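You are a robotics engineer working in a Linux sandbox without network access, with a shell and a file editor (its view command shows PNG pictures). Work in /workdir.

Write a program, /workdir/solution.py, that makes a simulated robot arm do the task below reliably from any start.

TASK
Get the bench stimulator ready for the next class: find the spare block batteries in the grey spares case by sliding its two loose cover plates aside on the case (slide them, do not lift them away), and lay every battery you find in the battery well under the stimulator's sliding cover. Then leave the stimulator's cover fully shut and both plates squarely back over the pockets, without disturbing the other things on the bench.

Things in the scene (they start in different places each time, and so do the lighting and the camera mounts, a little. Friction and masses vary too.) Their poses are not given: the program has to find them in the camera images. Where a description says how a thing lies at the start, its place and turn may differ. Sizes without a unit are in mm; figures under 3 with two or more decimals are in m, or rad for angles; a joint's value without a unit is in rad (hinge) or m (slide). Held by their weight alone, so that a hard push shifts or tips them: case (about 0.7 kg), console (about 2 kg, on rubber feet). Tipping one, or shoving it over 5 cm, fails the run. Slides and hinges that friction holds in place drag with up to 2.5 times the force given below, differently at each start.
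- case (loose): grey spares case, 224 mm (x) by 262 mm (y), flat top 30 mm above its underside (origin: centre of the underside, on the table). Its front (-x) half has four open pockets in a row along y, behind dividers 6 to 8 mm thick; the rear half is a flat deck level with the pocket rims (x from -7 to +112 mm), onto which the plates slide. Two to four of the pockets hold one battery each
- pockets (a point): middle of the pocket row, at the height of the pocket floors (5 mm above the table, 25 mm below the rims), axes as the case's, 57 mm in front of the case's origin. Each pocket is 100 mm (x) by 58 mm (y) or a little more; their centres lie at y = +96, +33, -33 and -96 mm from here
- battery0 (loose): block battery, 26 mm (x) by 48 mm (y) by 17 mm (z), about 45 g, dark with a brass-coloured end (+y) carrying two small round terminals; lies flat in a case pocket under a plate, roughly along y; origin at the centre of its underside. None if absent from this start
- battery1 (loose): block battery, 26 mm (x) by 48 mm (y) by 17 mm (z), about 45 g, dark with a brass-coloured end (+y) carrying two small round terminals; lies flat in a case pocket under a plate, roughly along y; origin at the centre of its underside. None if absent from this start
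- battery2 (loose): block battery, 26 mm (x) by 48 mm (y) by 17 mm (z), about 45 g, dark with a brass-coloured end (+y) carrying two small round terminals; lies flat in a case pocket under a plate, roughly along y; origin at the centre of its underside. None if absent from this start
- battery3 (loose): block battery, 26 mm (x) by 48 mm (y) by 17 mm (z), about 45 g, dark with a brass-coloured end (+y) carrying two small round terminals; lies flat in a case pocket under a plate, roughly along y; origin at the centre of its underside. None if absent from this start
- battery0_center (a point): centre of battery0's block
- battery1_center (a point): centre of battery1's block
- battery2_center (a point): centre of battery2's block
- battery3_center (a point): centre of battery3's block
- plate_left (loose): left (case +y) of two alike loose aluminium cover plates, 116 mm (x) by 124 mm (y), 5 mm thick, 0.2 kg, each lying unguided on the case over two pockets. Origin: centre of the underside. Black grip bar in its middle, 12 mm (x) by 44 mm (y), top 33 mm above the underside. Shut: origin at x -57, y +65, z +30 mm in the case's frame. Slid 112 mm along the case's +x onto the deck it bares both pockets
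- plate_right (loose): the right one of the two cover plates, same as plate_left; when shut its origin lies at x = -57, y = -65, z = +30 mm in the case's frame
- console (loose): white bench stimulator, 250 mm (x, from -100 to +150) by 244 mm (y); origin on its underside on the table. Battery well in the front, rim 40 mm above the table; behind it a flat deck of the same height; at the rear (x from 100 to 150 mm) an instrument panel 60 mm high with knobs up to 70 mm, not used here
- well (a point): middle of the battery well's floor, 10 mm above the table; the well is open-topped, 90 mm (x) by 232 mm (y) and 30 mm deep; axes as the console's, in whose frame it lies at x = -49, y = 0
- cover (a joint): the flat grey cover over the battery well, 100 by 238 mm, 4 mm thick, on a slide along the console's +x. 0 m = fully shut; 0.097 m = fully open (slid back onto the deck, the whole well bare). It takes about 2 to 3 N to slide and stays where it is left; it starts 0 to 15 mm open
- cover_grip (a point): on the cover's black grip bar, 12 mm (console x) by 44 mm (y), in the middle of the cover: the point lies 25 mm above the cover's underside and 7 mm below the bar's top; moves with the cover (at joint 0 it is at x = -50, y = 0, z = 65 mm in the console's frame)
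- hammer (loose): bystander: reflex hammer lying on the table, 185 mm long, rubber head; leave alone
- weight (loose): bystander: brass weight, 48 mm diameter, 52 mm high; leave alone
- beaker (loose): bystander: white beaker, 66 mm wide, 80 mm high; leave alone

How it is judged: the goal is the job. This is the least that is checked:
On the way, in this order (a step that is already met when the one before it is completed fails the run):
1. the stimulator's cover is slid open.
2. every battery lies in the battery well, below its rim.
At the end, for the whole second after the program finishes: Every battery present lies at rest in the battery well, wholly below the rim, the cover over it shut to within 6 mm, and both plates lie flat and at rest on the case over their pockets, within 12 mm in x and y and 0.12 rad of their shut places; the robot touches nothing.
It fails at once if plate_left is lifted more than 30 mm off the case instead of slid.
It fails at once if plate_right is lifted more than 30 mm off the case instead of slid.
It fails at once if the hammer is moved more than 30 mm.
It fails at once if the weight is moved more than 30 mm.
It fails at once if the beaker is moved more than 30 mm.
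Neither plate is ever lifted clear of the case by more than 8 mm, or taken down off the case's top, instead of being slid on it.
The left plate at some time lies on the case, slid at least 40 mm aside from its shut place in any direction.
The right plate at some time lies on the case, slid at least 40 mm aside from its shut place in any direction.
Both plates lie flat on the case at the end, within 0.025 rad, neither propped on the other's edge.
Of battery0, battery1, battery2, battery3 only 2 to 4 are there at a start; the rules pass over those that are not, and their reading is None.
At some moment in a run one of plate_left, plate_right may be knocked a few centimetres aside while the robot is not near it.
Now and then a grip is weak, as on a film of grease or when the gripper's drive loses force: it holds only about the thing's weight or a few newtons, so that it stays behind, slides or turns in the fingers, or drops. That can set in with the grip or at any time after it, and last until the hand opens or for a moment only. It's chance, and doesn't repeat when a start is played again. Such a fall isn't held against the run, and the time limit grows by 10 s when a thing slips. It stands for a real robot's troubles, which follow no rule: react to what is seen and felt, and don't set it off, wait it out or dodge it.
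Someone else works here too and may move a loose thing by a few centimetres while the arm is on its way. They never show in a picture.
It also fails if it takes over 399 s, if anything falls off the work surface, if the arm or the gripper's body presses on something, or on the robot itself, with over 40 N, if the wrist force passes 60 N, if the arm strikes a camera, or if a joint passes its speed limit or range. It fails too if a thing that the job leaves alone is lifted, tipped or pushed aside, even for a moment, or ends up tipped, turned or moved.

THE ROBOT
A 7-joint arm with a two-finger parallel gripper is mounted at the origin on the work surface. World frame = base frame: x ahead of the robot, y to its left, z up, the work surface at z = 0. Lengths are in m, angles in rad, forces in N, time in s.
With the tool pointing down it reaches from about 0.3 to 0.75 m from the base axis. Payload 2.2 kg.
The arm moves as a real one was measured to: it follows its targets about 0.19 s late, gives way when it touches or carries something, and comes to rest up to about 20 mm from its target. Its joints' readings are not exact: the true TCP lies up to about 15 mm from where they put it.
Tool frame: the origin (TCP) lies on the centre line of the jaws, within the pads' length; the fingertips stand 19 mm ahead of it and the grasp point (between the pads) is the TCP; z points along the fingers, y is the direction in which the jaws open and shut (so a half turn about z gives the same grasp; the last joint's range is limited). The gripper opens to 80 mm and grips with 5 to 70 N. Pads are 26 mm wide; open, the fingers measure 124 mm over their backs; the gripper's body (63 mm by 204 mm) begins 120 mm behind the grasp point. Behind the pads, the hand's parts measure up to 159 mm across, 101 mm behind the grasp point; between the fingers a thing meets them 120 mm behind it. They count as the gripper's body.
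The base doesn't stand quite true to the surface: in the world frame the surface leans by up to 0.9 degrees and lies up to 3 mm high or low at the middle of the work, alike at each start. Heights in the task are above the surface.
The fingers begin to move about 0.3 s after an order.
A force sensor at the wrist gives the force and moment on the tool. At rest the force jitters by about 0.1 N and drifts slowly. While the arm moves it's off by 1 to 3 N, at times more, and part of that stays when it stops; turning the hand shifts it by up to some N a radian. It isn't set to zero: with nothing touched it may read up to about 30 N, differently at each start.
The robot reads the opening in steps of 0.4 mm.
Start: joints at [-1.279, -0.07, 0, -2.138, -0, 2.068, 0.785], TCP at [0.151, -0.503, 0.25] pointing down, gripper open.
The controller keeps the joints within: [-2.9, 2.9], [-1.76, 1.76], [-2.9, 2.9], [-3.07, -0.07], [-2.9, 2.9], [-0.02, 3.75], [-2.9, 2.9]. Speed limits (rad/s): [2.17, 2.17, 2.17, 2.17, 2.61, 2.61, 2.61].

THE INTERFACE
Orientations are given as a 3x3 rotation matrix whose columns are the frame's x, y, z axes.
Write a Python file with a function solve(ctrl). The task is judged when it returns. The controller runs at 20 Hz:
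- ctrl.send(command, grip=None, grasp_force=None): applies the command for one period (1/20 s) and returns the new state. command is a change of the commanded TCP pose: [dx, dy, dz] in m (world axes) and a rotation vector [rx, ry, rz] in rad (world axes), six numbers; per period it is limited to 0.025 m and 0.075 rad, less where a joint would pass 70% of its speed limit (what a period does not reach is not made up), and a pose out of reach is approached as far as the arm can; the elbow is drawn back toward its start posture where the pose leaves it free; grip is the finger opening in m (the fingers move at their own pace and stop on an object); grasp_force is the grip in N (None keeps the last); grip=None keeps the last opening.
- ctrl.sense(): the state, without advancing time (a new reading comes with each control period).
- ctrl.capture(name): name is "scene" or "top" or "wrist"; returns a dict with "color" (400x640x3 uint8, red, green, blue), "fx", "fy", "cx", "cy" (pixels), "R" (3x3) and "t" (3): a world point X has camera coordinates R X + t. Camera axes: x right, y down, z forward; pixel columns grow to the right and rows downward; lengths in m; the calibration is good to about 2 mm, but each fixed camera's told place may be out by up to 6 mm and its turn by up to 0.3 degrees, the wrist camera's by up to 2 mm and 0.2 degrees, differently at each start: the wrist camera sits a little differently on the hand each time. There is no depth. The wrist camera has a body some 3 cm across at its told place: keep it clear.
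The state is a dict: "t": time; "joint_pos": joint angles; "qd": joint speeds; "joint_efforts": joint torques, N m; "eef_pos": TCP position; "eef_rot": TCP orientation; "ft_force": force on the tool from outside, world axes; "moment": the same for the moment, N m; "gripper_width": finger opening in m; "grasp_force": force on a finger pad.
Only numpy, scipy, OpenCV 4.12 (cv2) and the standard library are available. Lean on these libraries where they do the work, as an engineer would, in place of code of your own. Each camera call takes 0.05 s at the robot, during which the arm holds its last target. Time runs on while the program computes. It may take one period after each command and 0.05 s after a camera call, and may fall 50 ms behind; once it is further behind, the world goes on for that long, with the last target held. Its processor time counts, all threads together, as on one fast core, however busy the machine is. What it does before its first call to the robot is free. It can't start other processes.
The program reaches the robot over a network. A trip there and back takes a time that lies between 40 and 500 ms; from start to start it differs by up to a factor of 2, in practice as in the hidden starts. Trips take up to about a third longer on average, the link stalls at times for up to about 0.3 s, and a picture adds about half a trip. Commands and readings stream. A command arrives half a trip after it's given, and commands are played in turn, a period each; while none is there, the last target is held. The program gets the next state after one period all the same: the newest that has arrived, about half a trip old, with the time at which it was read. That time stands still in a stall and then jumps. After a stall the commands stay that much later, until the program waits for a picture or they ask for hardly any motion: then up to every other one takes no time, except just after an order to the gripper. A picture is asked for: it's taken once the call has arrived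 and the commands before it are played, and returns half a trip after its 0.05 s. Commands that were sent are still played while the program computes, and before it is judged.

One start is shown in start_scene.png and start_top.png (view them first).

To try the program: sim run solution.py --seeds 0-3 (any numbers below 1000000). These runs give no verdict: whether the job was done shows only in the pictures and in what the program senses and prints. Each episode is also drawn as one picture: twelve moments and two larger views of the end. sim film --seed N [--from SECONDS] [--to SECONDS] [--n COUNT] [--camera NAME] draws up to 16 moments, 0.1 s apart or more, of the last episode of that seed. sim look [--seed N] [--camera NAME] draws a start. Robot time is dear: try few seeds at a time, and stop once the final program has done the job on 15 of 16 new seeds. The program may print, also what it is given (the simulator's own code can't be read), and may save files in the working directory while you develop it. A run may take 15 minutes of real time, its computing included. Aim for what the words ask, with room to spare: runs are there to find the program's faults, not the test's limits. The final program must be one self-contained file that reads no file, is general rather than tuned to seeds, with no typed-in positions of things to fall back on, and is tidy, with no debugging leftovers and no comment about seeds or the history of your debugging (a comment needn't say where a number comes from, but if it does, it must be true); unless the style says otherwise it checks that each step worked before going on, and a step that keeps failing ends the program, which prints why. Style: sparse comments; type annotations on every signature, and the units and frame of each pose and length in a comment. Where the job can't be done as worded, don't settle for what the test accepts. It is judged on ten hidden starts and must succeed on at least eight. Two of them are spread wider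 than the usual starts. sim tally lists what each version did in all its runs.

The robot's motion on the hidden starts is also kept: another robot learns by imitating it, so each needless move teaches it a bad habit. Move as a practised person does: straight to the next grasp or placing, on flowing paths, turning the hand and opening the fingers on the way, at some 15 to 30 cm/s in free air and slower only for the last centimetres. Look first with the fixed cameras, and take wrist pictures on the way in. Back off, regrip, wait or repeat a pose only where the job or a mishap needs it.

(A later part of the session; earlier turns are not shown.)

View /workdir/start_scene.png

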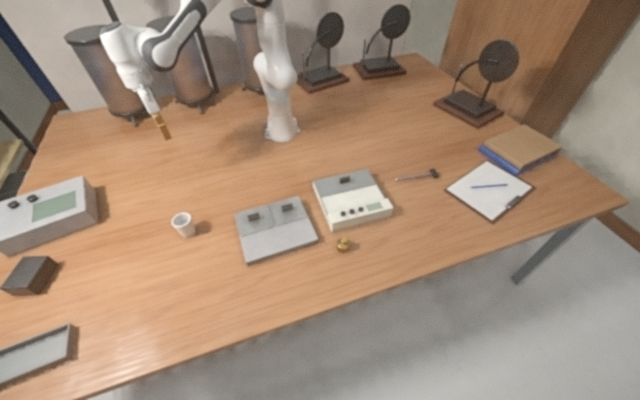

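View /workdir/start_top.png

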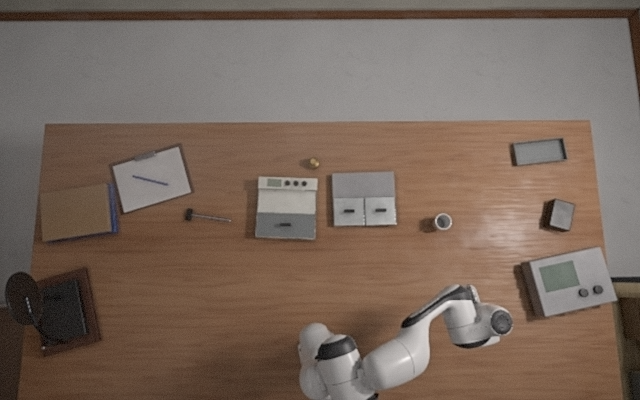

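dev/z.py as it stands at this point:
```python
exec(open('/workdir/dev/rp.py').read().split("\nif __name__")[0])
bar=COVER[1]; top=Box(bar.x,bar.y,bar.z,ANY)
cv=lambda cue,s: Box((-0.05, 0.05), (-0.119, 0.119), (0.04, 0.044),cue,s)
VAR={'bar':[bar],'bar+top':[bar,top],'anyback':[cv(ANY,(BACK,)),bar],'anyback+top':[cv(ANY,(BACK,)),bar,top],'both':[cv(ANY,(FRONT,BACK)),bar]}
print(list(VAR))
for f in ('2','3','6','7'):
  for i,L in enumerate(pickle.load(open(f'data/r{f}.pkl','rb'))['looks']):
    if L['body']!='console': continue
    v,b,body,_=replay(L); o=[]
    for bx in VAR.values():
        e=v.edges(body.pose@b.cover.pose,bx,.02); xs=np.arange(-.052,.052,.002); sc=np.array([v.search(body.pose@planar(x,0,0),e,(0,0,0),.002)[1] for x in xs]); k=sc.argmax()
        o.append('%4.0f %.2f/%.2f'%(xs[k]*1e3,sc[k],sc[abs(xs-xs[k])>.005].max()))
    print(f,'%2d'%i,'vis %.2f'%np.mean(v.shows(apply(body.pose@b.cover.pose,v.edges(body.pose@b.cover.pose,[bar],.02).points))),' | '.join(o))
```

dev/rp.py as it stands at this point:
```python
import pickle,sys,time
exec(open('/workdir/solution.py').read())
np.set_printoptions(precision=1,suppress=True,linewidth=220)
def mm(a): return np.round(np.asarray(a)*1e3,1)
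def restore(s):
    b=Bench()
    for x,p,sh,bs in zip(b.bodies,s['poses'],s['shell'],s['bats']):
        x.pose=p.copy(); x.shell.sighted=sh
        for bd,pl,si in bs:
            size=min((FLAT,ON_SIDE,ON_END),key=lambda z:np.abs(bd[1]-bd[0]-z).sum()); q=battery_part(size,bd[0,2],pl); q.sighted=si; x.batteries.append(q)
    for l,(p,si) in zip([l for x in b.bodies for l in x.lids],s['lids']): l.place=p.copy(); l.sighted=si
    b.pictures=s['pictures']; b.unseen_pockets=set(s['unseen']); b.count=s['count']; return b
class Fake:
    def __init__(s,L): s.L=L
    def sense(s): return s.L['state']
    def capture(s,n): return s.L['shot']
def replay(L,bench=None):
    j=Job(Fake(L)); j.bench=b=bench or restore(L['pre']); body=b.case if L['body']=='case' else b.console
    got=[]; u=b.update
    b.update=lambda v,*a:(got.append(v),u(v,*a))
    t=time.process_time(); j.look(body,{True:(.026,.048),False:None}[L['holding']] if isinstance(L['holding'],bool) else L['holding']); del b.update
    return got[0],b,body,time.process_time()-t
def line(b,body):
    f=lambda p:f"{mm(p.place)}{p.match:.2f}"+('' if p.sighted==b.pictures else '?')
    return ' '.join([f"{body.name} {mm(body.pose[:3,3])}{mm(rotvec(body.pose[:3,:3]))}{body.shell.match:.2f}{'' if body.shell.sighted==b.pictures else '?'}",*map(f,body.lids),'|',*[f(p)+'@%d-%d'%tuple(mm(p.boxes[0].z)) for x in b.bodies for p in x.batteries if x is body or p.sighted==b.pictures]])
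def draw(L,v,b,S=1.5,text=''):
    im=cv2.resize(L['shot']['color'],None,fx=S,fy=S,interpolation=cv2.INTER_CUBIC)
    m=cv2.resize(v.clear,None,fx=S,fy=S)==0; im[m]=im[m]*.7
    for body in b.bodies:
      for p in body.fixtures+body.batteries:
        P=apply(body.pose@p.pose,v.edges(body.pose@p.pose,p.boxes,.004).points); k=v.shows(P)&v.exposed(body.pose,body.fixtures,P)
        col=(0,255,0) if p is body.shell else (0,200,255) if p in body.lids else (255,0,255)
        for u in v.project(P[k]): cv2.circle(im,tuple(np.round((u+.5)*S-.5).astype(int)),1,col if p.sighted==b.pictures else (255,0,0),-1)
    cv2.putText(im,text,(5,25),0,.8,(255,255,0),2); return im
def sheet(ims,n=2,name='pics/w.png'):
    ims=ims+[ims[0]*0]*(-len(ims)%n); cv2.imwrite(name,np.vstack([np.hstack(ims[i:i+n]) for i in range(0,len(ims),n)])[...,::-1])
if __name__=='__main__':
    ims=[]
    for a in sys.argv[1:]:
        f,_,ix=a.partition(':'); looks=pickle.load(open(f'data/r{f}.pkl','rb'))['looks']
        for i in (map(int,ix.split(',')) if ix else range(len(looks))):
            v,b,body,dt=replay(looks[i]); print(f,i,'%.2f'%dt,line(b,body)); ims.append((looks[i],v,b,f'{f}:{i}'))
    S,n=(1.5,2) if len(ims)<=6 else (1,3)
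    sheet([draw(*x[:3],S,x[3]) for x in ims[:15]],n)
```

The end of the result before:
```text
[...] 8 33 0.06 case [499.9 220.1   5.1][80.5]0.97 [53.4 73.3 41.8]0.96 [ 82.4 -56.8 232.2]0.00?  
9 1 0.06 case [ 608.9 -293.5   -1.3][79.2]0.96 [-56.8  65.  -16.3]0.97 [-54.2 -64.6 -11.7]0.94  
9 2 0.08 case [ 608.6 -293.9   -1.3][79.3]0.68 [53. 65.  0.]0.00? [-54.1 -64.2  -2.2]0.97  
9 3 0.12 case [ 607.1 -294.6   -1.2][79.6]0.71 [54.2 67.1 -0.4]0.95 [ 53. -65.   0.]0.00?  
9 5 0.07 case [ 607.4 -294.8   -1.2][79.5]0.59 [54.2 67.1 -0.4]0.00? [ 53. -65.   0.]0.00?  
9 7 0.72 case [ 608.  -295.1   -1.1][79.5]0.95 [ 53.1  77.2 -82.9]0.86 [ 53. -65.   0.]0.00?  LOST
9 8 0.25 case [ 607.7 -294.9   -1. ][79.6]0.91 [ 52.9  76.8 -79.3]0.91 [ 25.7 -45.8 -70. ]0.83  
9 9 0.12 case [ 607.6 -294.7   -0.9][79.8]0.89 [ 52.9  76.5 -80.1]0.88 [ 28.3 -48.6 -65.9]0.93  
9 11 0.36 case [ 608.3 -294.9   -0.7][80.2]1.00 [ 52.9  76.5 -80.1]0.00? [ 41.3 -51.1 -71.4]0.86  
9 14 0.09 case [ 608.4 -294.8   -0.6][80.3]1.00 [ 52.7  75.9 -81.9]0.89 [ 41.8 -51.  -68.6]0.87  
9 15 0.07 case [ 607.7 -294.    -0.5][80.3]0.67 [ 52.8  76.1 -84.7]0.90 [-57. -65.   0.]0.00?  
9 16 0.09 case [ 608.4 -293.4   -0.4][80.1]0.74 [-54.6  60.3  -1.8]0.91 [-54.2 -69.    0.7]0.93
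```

```bash
cd /workdir; export OMP_NUM_THREADS=1; cat > dev/ts.py <<'E'
exec(open('/workdir/dev/rp.py').read().split("\nif __name__")[0])
L=pickle.load(open(f'data/r{sys.argv[1]}.pkl','rb')); k=[i for n,i in L['marks']]; a,b=k[int(sys.argv[2])]-int(sys.argv[4]),k[int(sys.argv[3])]+10
for i in range(a,b,2):
    p,y,s,q,d=L['steps'][i]; T=kinematics(s['joint_pos']+JOINT_ZERO)[0]
    print(i,'%.2f'%s['t'],mm(p),mm(T[:3,3]),mm(T[:3,3]-p),mm(rotvec(T[:3,:3]@pointing_down(y).T)),d,s['ft_force'],'%.1f'%(s['gripper_width']*1e3),'*' if i in k or i+1 in k else '')
E
python3 dev/ts.py 9 -2 -1 46
```

```text
1555 87.12 [ 655.  -220.1  163.8] [ 594.  -310.6  135.8] [-60.9 -90.5 -27.9] [ 8.5 -2.2 -0.6] [ 1.  1.  1.  1. -1. -1.  1.] [-6.3 -2.9 -7.2] 45.0 
1557 87.88 [ 655.  -220.   163.3] [ 655.2 -215.7  163.9] [0.2 4.3 0.6] [ 4.5 -0.6  5.2] [ 1.   1.   0.9  0.8 -1.  -0.7  1. ] [-5.6 -3.2 -7.7] 45.0 
1559 87.97 [ 654.9 -219.   155.8] [ 655.3 -215.9  163.2] [0.5 3.1 7.3] [ 4.6 -0.  20. ] [ 1.   1.   0.4 -1.  -0.7  1.   1. ] [-5.6 -3.5 -7.4] 45.0 
1561 88.04 [ 654.6 -216.8  136.2] [ 655.4 -216.   162.9] [ 0.8  0.8 26.6] [ 4.7  0.1 55.6] [ 1.   1.  -0.9 -1.   0.1  1.   1. ] [-5.7 -3.3 -7.5] 45.0 
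1563 88.17 [ 654.4 -215.   112.7] [ 655.6 -216.   162.8] [ 1.2 -1.  50.1] [ 4.7  0.1 83.5] [ 1.   1.  -1.  -1.   0.7  1.   1. ] [-5.7 -3.5 -7.4] 45.0 
1565 88.28 [ 654.4 -214.6   92.8] [ 655.6 -216.   162.8] [ 1.2 -1.4 70. ] [ 4.6  0.  89.6] [ 1.   1.  -1.  -1.   0.9  1.   1. ] [-5.6 -3.4 -7.3] 45.0 
1567 88.38 [ 654.4 -214.6   78.4] [ 655.4 -216.   162.1] [ 1.1 -1.4 83.7] [ 4.9  0.7 85.6] [ 1.   1.  -0.9 -1.   0.9  1.   1. ] [-5.8 -3.6 -6.4] 45.0 
1569 88.46 [ 654.4 -214.6   69.6] [ 655.7 -216.   158.9] [ 1.3 -1.4 89.3] [ 4.4 -0.8 73.3] [ 0.9  1.  -0.9 -1.   0.9  1.   1. ] [-5.5 -3.3 -5.5] 45.0 
1571 88.59 [ 654.4 -214.6   63.9] [ 655.6 -215.9  140.7] [ 1.2 -1.3 76.7] [ 3.1 -5.2 35.8] [ 0.9  1.  -0.8 -1.   0.8  1.   1. ] [-6.1 -3.1 -5.5] 45.0 
1573 88.68 [ 654.4 -214.6   61.3] [ 654.7 -215.4  120. ] [ 0.4 -0.8 58.6] [ 3.6 -4.9 16.1] [ 0.8  1.  -0.8 -1.   0.8  1.   1. ] [-6.6 -2.8 -7.5] 45.0 
1575 88.78 [ 654.4 -214.6   61. ] [ 653.7 -214.8   96.2] [-0.7 -0.2 35.2] [ 5.  -2.1  6.1] [ 0.8  1.  -0.8 -1.   0.8  1.   1. ] [-6.6 -3.5 -7.8] 45.0 
1577 88.88 [ 654.4 -214.6   61. ] [ 653.  -214.4   78.6] [-1.4  0.2 17.6] [6.5 1.1 2.6] [ 0.8  1.  -0.7 -1.   0.8  1.   1. ] [-5.1 -2.6 -8.2] 45.0 
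1579 88.97 [ 654.4 -214.6   61. ] [ 653.  -214.3   66.2] [-1.4  0.3  5.2] [7.3 2.8 1.1] [ 0.8  1.  -0.7 -1.   0.8  1.   1. ] [-5.5 -3.5 -7.9] 45.0 
1581 89.08 [ 654.4 -214.6   61. ] [ 653.2 -214.3   59.5] [-1.2  0.2 -1.5] [7.6 3.  0.7] [ 0.7  1.  -0.7 -1.   0.7  1.   1. ] [-5.2 -3.5 -7.7] 45.0 
1583 89.17 [ 654.4 -214.6   61. ] [ 653.3 -214.4   57.7] [-1.1  0.2 -3.3] [7.5 2.8 0.6] [ 0.7  1.  -0.6 -1.   0.7  1.   1. ] [-5.7 -3.8 -7.6] 45.0 
1585 89.28 [ 654.4 -214.6   61. ] [ 653.5 -214.4   57.6] [-0.9  0.2 -3.3] [7.3 2.1 0.6] [ 0.7  1.  -0.6 -1.   0.7  1.   1. ] [-5.6 -3.5 -7.5] 45.0 
1587 89.38 [ 654.4 -214.6   61. ] [ 653.6 -214.5   57.7] [-0.8  0.1 -3.3] [7.2 1.8 0.6] [ 0.7  1.  -0.6 -1.   0.7  1.   1. ] [-5.7 -3.3 -7.4] 45.0 
1589 89.47 [ 654.4 -214.6   61. ] [ 653.6 -214.5   57.7] [-0.7  0.1 -3.3] [7.2 1.7 0.7] [ 0.6  1.  -0.6 -1.   0.6  1.   1. ] [-5.5 -3.4 -7.3] 45.0 
1591 89.58 [ 654.4 -214.6   61. ] [ 653.6 -214.4   57.7] [-0.7  0.2 -3.3] [7.2 1.7 0.7] [ 0.6  1.  -0.5 -1.   0.6  1.   1. ] [-5.6 -3.4 -7.4] 45.0 
1593 89.68 [ 654.4 -214.6   61. ] [ 653.7 -214.4   57.7] [-0.7  0.2 -3.3] [7.2 1.7 0.8] [ 0.6  1.  -0.5 -1.   0.6  1.   1. ] [-5.6 -3.3 -7.3] 39.6 
1595 89.78 [ 654.4 -214.6   61. ] [ 653.7 -214.4   57.7] [-0.7  0.2 -3.3] [7.2 1.7 0.8] [ 0.6  1.  -0.5 -1.   0.6  1.   1. ] [-5.6 -3.2 -7.3] 30.1 
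1597 89.88 [ 654.4 -214.6   61. ] [ 653.7 -214.3   57.7] [-0.7  0.3 -3.3] [7.2 1.7 0.9] [ 0.6  1.  -0.5 -1.   0.6  1.   1. ] [-5.6 -3.3 -7.3] 20.2 
1599 89.98 [ 654.4 -214.6   61. ] [ 653.7 -214.3   57.7] [-0.7  0.3 -3.3] [7.1 1.6 0.9] [ 0.5  1.  -0.4 -1.   0.5  1.   1. ] [-5.1 -3.3 -7. ] 10.6 
1601 90.07 [ 654.1 -214.6   61. ] [ 653.7 -214.3   57.7] [-0.4  0.3 -3.3] [7.1 1.6 0.7] [ 0.5  0.8 -0.4 -1.   0.5  1.   0.9] [-5.7 -3.3 -7.3] 10.6 *
1603 90.17 [ 650.4 -215.3   60.8] [ 653.7 -214.3   57.7] [ 3.3  1.  -3.1] [ 7.1  1.6 -2.2] [-0.2 -1.  -0.4 -1.   0.5  1.  -0.4] [-5.6 -3.1 -7.2] 10.6 
1605 90.23 [ 640.3 -217.1   60.3] [ 653.7 -214.3   57.7] [13.4  2.8 -2.7] [  7.1   1.6 -10.2] [-1.  -1.  -0.3 -1.   0.4  1.  -1. ] [-5.7 -3.3 -7.4] 10.6 
1607 90.35 [ 626.8 -219.5   59.7] [ 653.7 -214.3   57.7] [26.9  5.2 -2. ] [  7.    1.7 -20.8] [-1.  -1.  -0.2 -1.   0.3  1.  -1. ] [-5.6 -3.2 -7.3] 10.6 
1609 90.44 [ 613.  -222.    59.1] [ 653.7 -214.3   57.7] [40.7  7.6 -1.4] [  7.    1.7 -31.7] [-1.  -1.  -0.2 -1.   0.3  1.  -1. ] [-5.7 -3.2 -7.3] 10.6 
1611 90.58 [ 599.3 -224.4   58.4] [ 653.7 -214.3   57.7] [54.4 10.1 -0.8] [  6.9   1.8 -42.6] [-1.  -1.  -0.2 -1.   0.3  1.  -1. ] [-5.6 -3.1 -7.3] 10.6 
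1613 90.68 [ 585.5 -226.9   57.8] [ 653.4 -214.5   57.6] [67.9 12.3 -0.2] [  6.2   0.5 -51.8] [-1.  -1.  -0.3 -1.   0.3  1.  -1. ] [-4.2 -2.8 -6.4] 10.6 
1615 90.77 [ 571.7 -229.3   57.2] [ 651.4 -215.6   57.5] [79.7 13.7  0.4] [  4.2  -3.2 -56.1] [-1.  -1.  -0.4 -1.   0.4  1.  -1. ] [-4.2 -2.9 -5.8] 10.6 
1617 90.88 [ 558.3 -231.7   56.5] [ 643.7 -218.7   57.5] [85.4 13.   0.9] [  1.9  -6.8 -55.9] [-1.  -1.  -0.6 -1.   0.5  1.  -1. ] [-4.7 -2.8 -5.4] 10.6 
1619 90.97 [ 548.6 -233.5   56.1] [ 632.2 -222.7   57.4] [83.5 10.7  1.3] [  0.8  -7.4 -53.4] [-1.  -1.  -0.7 -1.   0.6  1.  -1. ] [-5.  -2.4 -6. ] 10.6 
1621 91.08 [ 545.2 -234.1   55.9] [ 618.5 -227.    57.3] [73.3  7.   1.4] [  0.1  -7.2 -45.8] [-1.  -1.  -0.8 -1.   0.6  1.  -1. ] [-4.9 -3.1 -5.5] 10.6 
1623 91.16 [ 545.  -234.1   55.9] [ 606.6 -230.2   57.2] [61.6  3.9  1.3] [ -0.3  -6.8 -37.3] [-1.  -1.  -0.7 -1.   0.6  1.  -1. ] [-4.7 -4.1 -4.8] 10.6 
1625 91.26 [ 545.  -234.1   55.9] [ 592.2 -233.3   57.2] [47.3  0.8  1.2] [ -0.9  -6.4 -26.7] [-1.  -1.  -0.7 -1.   0.6  1.  -1. ] [-4.3 -3.3 -3.7] 10.6 
1627 91.38 [ 545.  -234.1   55.9] [ 575.8 -236.2   57.1] [30.9 -2.1  1.1] [ -1.6  -5.8 -14.7] [-1.  -1.  -0.7 -1.   0.5  1.  -1. ] [-4.4 -3.8 -4.3] 10.6 
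1629 91.48 [ 545.  -234.1   55.9] [ 562.2 -238.1   57.1] [17.2 -4.   1.1] [-1.7 -4.3 -6.3] [-1.  -1.  -0.6 -1.   0.5  1.  -1. ] [-5.7 -3.4 -5.3] 10.6 
1631 91.58 [ 545.  -234.1   55.9] [ 553.9 -238.6   57.1] [ 9.  -4.5  1.1] [-1.2 -2.3 -2.7] [-1.  -1.  -0.6 -1.   0.5  1.  -0.9] [-5.3 -3.4 -5.8] 10.6 
1633 91.68 [ 545.  -234.1   55.9] [ 549.1 -237.8   57.1] [ 4.1 -3.7  1.1] [-0.8 -0.9 -0.8] [-1.  -1.  -0.6 -1.   0.5  1.  -0.9] [-5.4 -3.4 -6.4] 10.6 
1635 91.78 [ 545.  -234.1   55.9] [ 547.8 -237.3   57. ] [ 2.9 -3.2  1.1] [-0.8 -0.8 -0.4] [-1.  -1.  -0.6 -1.   0.5  1.  -0.9] [-5.2 -3.7 -6. ] 10.6 
1637 91.88 [ 545.  -234.1   55.9] [ 547.6 -237.2   57. ] [ 2.7 -3.1  1.1] [-0.9 -1.1 -0.3] [-1.  -1.  -0.5 -1.   0.5  1.  -0.9] [-5.1 -3.7 -5.9] 10.6 
1639 91.97 [ 545.  -234.1   55.9] [ 547.6 -237.2   57. ] [ 2.7 -3.1  1.1] [-0.9 -1.1 -0.3] [-1.  -1.  -0.5 -1.   0.4  1.  -0.9] [-5.1 -3.5 -5.8] 10.6 *
1641 92.08 [ 545.  -234.1   57.9] [ 547.6 -237.2   57. ] [ 2.7 -3.1 -0.9] [-0.9 -1.1 -0.3] [-1.  -1.  -0.5 -0.9  0.4 -0.  -0.9] [-5.2 -3.6 -5.9] 10.6 
1643 92.18 [ 545.  -234.1   67.9] [ 547.6 -237.2   57. ] [  2.7  -3.1 -10.9] [-0.9 -1.1 -0.3] [-1.  -1.  -0.5 -0.5  0.4 -1.  -0.9] [-5.3 -3.6 -5.8] 11.3 
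1645 92.28 [ 545.  -234.1   85.9] [ 546.7 -236.8   56.3] [  1.8  -2.7 -29.6] [-0.2  0.6 -0.3] [-1.  -1.  -0.5  0.8  0.3 -1.  -0.8] [-5.6 -3.  -7.3] 19.1 
1647 92.38 [ 545.1 -236.3  106. ] [ 545.4 -236.2   55.3] [  0.3   0.1 -50.7] [ 0.9  3.  -0.3] [-1.  -1.  -0.7  1.   0.4 -1.  -1. ] [-5.6 -3.4 -7.2] 28.7 
1649 92.48 [ 545.9 -246.1  126.4] [ 544.9 -236.    54.9] [ -1.   10.1 -71.5] [ 1.3  3.9 -0.3] [-1.  -1.  -1.   1.   0.8 -1.  -1. ] [-5.6 -3.2 -7.5] 38.6
```

```bash
cd /workdir; export OMP_NUM_THREADS=1; cat > dev/ff2.py <<'E'
exec(open('/workdir/dev/rp.py').read().split("\nif __name__")[0])
np.set_printoptions(precision=2)
A=[];Y=[];K=[];Wt=np.array([1e3]*3+[100]*3)
for f in sys.argv[1:]:
    L=pickle.load(open(f'data/r{f}.pkl','rb')); S=L['steps']; last=None
    for n,i in L['marks']:
        p,y,s,q,d=S[i-1]; w=s['gripper_width']; T=kinematics(s['joint_pos']+JOINT_ZERO)[0]; e=np.r_[T[:3,3]-p,rotvec(T[:3,:3]@pointing_down(y).T)]
        kind='grasp' if n=='grasp' else 'place' if w>.02 else 'plate' if p[2]<.068 and abs(e[0])<.0035 else 'cover'
        if kind=='cover' or np.abs(e[:3]).max()>.008 or w<.005: continue
        j=i-1
        while np.allclose(S[j-1][0],p,atol=2e-4): j-=1
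        q,d=S[j][3:5]; _,J,Jf=kinematics(q); C=J@np.linalg.inv(JOINT_STIFFNESS+Jf.T@FLANGE_STIFFNESS@Jf)
        W=Wt*([1,1,0,1,0,1] if kind!='grasp' else 1); vx=np.sign(p[0]-S[j-8][0][0])*(kind=='plate')
        A.append(np.c_[C*d,C,-C@J[0]*vx]*W[:,None]); Y.append(e*W); K.append((kind,f,p,d))
A=np.array(A);Y=np.array(Y);k=np.array([x[0] for x in K]); a=A.reshape(-1,15)
for lam in (30,8):
  x=np.linalg.solve(a.T@a+np.eye(15)*lam,a.T@Y.ravel()); print(FRICTION-x[:7],STANDING_TORQUE-x[7:14],x[14])
  for n in set(k): print(n,(k==n).sum(),'mean',Y[k==n].mean(0),'rms',np.sqrt((Y[k==n]**2).mean(0)),'->',np.sqrt(((Y-A@x)[k==n]**2).mean(0)))
for (n,f,p,d),y,r in zip(K,Y,Y-A@x):
    if n=='plate': print(f,p,d,y[:2],r[:2])
E
python3 dev/ff2.py 2 3 6 7 8 9
```

```text
[0.27 1.39 0.31 0.59 0.59 0.8  0.43] [-0.04 -2.83  0.12  1.38  0.09  0.03  0.03] 0.42759801848499546
place 22 mean [-3.06 -0.43  0.    0.08  0.    0.12] rms [3.37 1.62 0.   0.14 0.   0.16] -> [1.78 1.11 0.   0.18 0.   0.07]
grasp 59 mean [-1.25 -0.31 -2.51  0.09  0.09  0.1 ] rms [1.65 1.1  2.84 0.2  0.23 0.19] -> [1.02 0.85 1.35 0.27 0.31 0.17]
plate 21 mean [ 0.85 -0.73  0.    0.08  0.    0.08] rms [1.62 1.91 0.   0.23 0.   0.2 ] -> [0.84 1.28 0.   0.24 0.   0.14]
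[0.3  1.9  0.32 0.76 0.59 0.87 0.44] [ 0.02 -3.38  0.06  1.58  0.11 -0.04  0.02] 0.12334410163197083
place 22 mean [-3.06 -0.43  0.    0.08  0.    0.12] rms [3.37 1.62 0.   0.14 0.   0.16] -> [1.67 1.06 0.   0.19 0.   0.06]
grasp 59 mean [-1.25 -0.31 -2.51  0.09  0.09  0.1 ] rms [1.65 1.1  2.84 0.2  0.23 0.19] -> [1.04 0.85 1.34 0.25 0.3  0.18]
plate 21 mean [ 0.85 -0.73  0.    0.08  0.    0.08] rms [1.62 1.91 0.   0.23 0.   0.2 ] -> [0.5  0.78 0.   0.3  0.   0.12]
2 [0.69 0.15 0.06] [-0.84  1.   -1.    1.    1.   -1.   -1.  ] [-0.2  -1.09] [0.14 0.1 ]
2 [0.7  0.28 0.06] [-1.  1. -1.  1.  1. -1. -1.] [ 0.07 -1.57] [-0.01 -0.38]
3 [ 0.6  -0.23  0.06] [ 0.89  1.    1.    1.   -1.   -1.    1.  ] [-0.68  0.56] [-0.1   0.16]
3 [ 0.6  -0.36  0.05] [ 1.  1.  1.  1. -1. -1.  1.] [-0.58  1.27] [-0.2   0.82]
3 [ 0.49 -0.36  0.05] [-1.   -1.    1.   -1.   -1.    1.   -0.94] [ 1.7  -3.52] [-0.12 -1.33]
3 [ 0.48 -0.23  0.06] [-1. -1. -1. -1.  1.  1. -1.] [ 1.84 -2.73] [ 0.29 -0.34]
6 [0.53 0.22 0.06] [-0.66  1.   -1.    1.   -0.41 -1.   -1.  ] [ 0.47 -0.71] [0.74 0.54]
6 [0.54 0.35 0.06] [-0.99  1.   -1.    1.    1.   -1.   -1.  ] [ 1.2  -1.34] [ 1.09 -0.04]
6 [0.42 0.22 0.06] [ 1.   -1.   -0.14 -1.    1.    1.    0.96] [2.   1.12] [ 0.36 -0.21]
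6 [0.43 0.35 0.06] [ 1.   -1.   -0.75 -1.    1.    1.    1.  ] [2.67 2.23] [0.35 0.97]
7 [ 0.7  -0.11  0.06] [-1.  1.  1.  1. -1. -1.  1.] [-0.3   0.39] [0.28 0.57]
7 [ 0.69 -0.25  0.06] [ 1.  1.  1.  1. -1. -1.  1.] [-0.49  0.44] [-0.13  0.04]
7 [ 0.7  -0.11  0.06] [ 1.    1.   -0.25  1.    0.24 -1.    1.  ] [-0.79 -0.5 ] [-0.17 -0.17]
7 [ 0.59 -0.1   0.06] [-1.   -1.    1.   -1.   -1.    1.   -0.08] [ 3.32 -1.13] [ 0.63 -0.05]
7 [ 0.58 -0.23  0.06] [-1.   -1.   -0.71 -1.   -0.48  1.   -1.  ] [ 2.78 -3.5 ] [ 0.5 -1.3]
8 [0.56 0.16 0.06] [ 1.    1.   -1.    1.   -0.61 -1.   -1.  ] [ 0.45 -0.63] [ 1.04 -0.02]
8 [0.55 0.29 0.06] [-1.  1. -1.  1.  1. -1. -1.] [ 0.51 -0.51] [0.54 0.86]
9 [ 0.66 -0.22  0.06] [ 0.93  1.    1.    1.   -1.   -1.    1.  ] [-0.83  0.93] [-0.33  0.57]
9 [ 0.67 -0.36  0.05] [ 1.  1.  1.  1. -1. -1.  1.] [-0.7   1.75] [-0.47  1.39]
9 [ 0.56 -0.36  0.05] [-1. -1.  1. -1. -1.  1. -1.] [ 2.67 -3.78] [ 0.43 -1.74]
9 [ 0.54 -0.23  0.06] [-1.   -1.   -0.75 -1.    0.59  1.   -1.  ] [ 2.66 -3.07] [ 0.6  -0.88]
```

```bash
cd /workdir; export OMP_NUM_THREADS=1; python3 - <<'E'
exec(open('dev/ed.py').read())
sub('dev/ff2.py',"W=Wt*([1,1,0,1,0,1] if kind!='grasp' else 1);","""k0=max(l['i'] for l in L['looks'] if l['i']<i); F=np.mean([t[2]['ft_force'] for t in S[i-3:i]],0)-np.mean([t[2]['ft_force'] for t in S[k0+3:k0+6]],0)
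        if kind!='grasp': e=e-C@J[2]*max(F[2],0)
        W=Wt*([1,1,.6,1,1,1] if kind!='grasp' else 1);""")
sub('dev/ff2.py',"print(f,p,d,y[:2],r[:2])","pass")
E
python3 dev/ff2.py 2 3 6 7 8 9
```

```text
[0.24 1.   0.32 0.51 0.6  0.74 0.43] [-0.04 -2.54  0.13  1.38  0.08  0.19  0.03] 0.5406091427071145
plate 21 mean [-0.04 -0.61 -0.7   0.12  0.19  0.08] rms [1.29 1.74 0.87 0.31 0.24 0.2 ] -> [1.05 1.54 1.13 0.21 0.34 0.14]
place 22 mean [-5.01 -0.73 -3.08  0.01  0.79  0.12] rms [5.23 2.48 3.38 0.31 0.85 0.16] -> [3.14 1.68 2.06 0.24 0.77 0.07]
grasp 59 mean [-1.25 -0.31 -2.51  0.09  0.09  0.1 ] rms [1.65 1.1  2.84 0.2  0.23 0.19] -> [1.25 0.9  1.35 0.28 0.23 0.17]
[0.12 1.08 0.25 0.48 0.58 0.76 0.43] [ 0.02 -2.65  0.09  1.38  0.09  0.17  0.03] 0.6804880633052954
plate 21 mean [-0.04 -0.61 -0.7   0.12  0.19  0.08] rms [1.29 1.74 0.87 0.31 0.24 0.2 ] -> [0.82 1.4  1.31 0.23 0.38 0.14]
place 22 mean [-5.01 -0.73 -3.08  0.01  0.79  0.12] rms [5.23 2.48 3.38 0.31 0.85 0.16] -> [3.06 1.69 2.02 0.22 0.79 0.06]
grasp 59 mean [-1.25 -0.31 -2.51  0.09  0.09  0.1 ] rms [1.65 1.1  2.84 0.2  0.23 0.19] -> [1.3  0.91 1.35 0.33 0.24 0.18]
```

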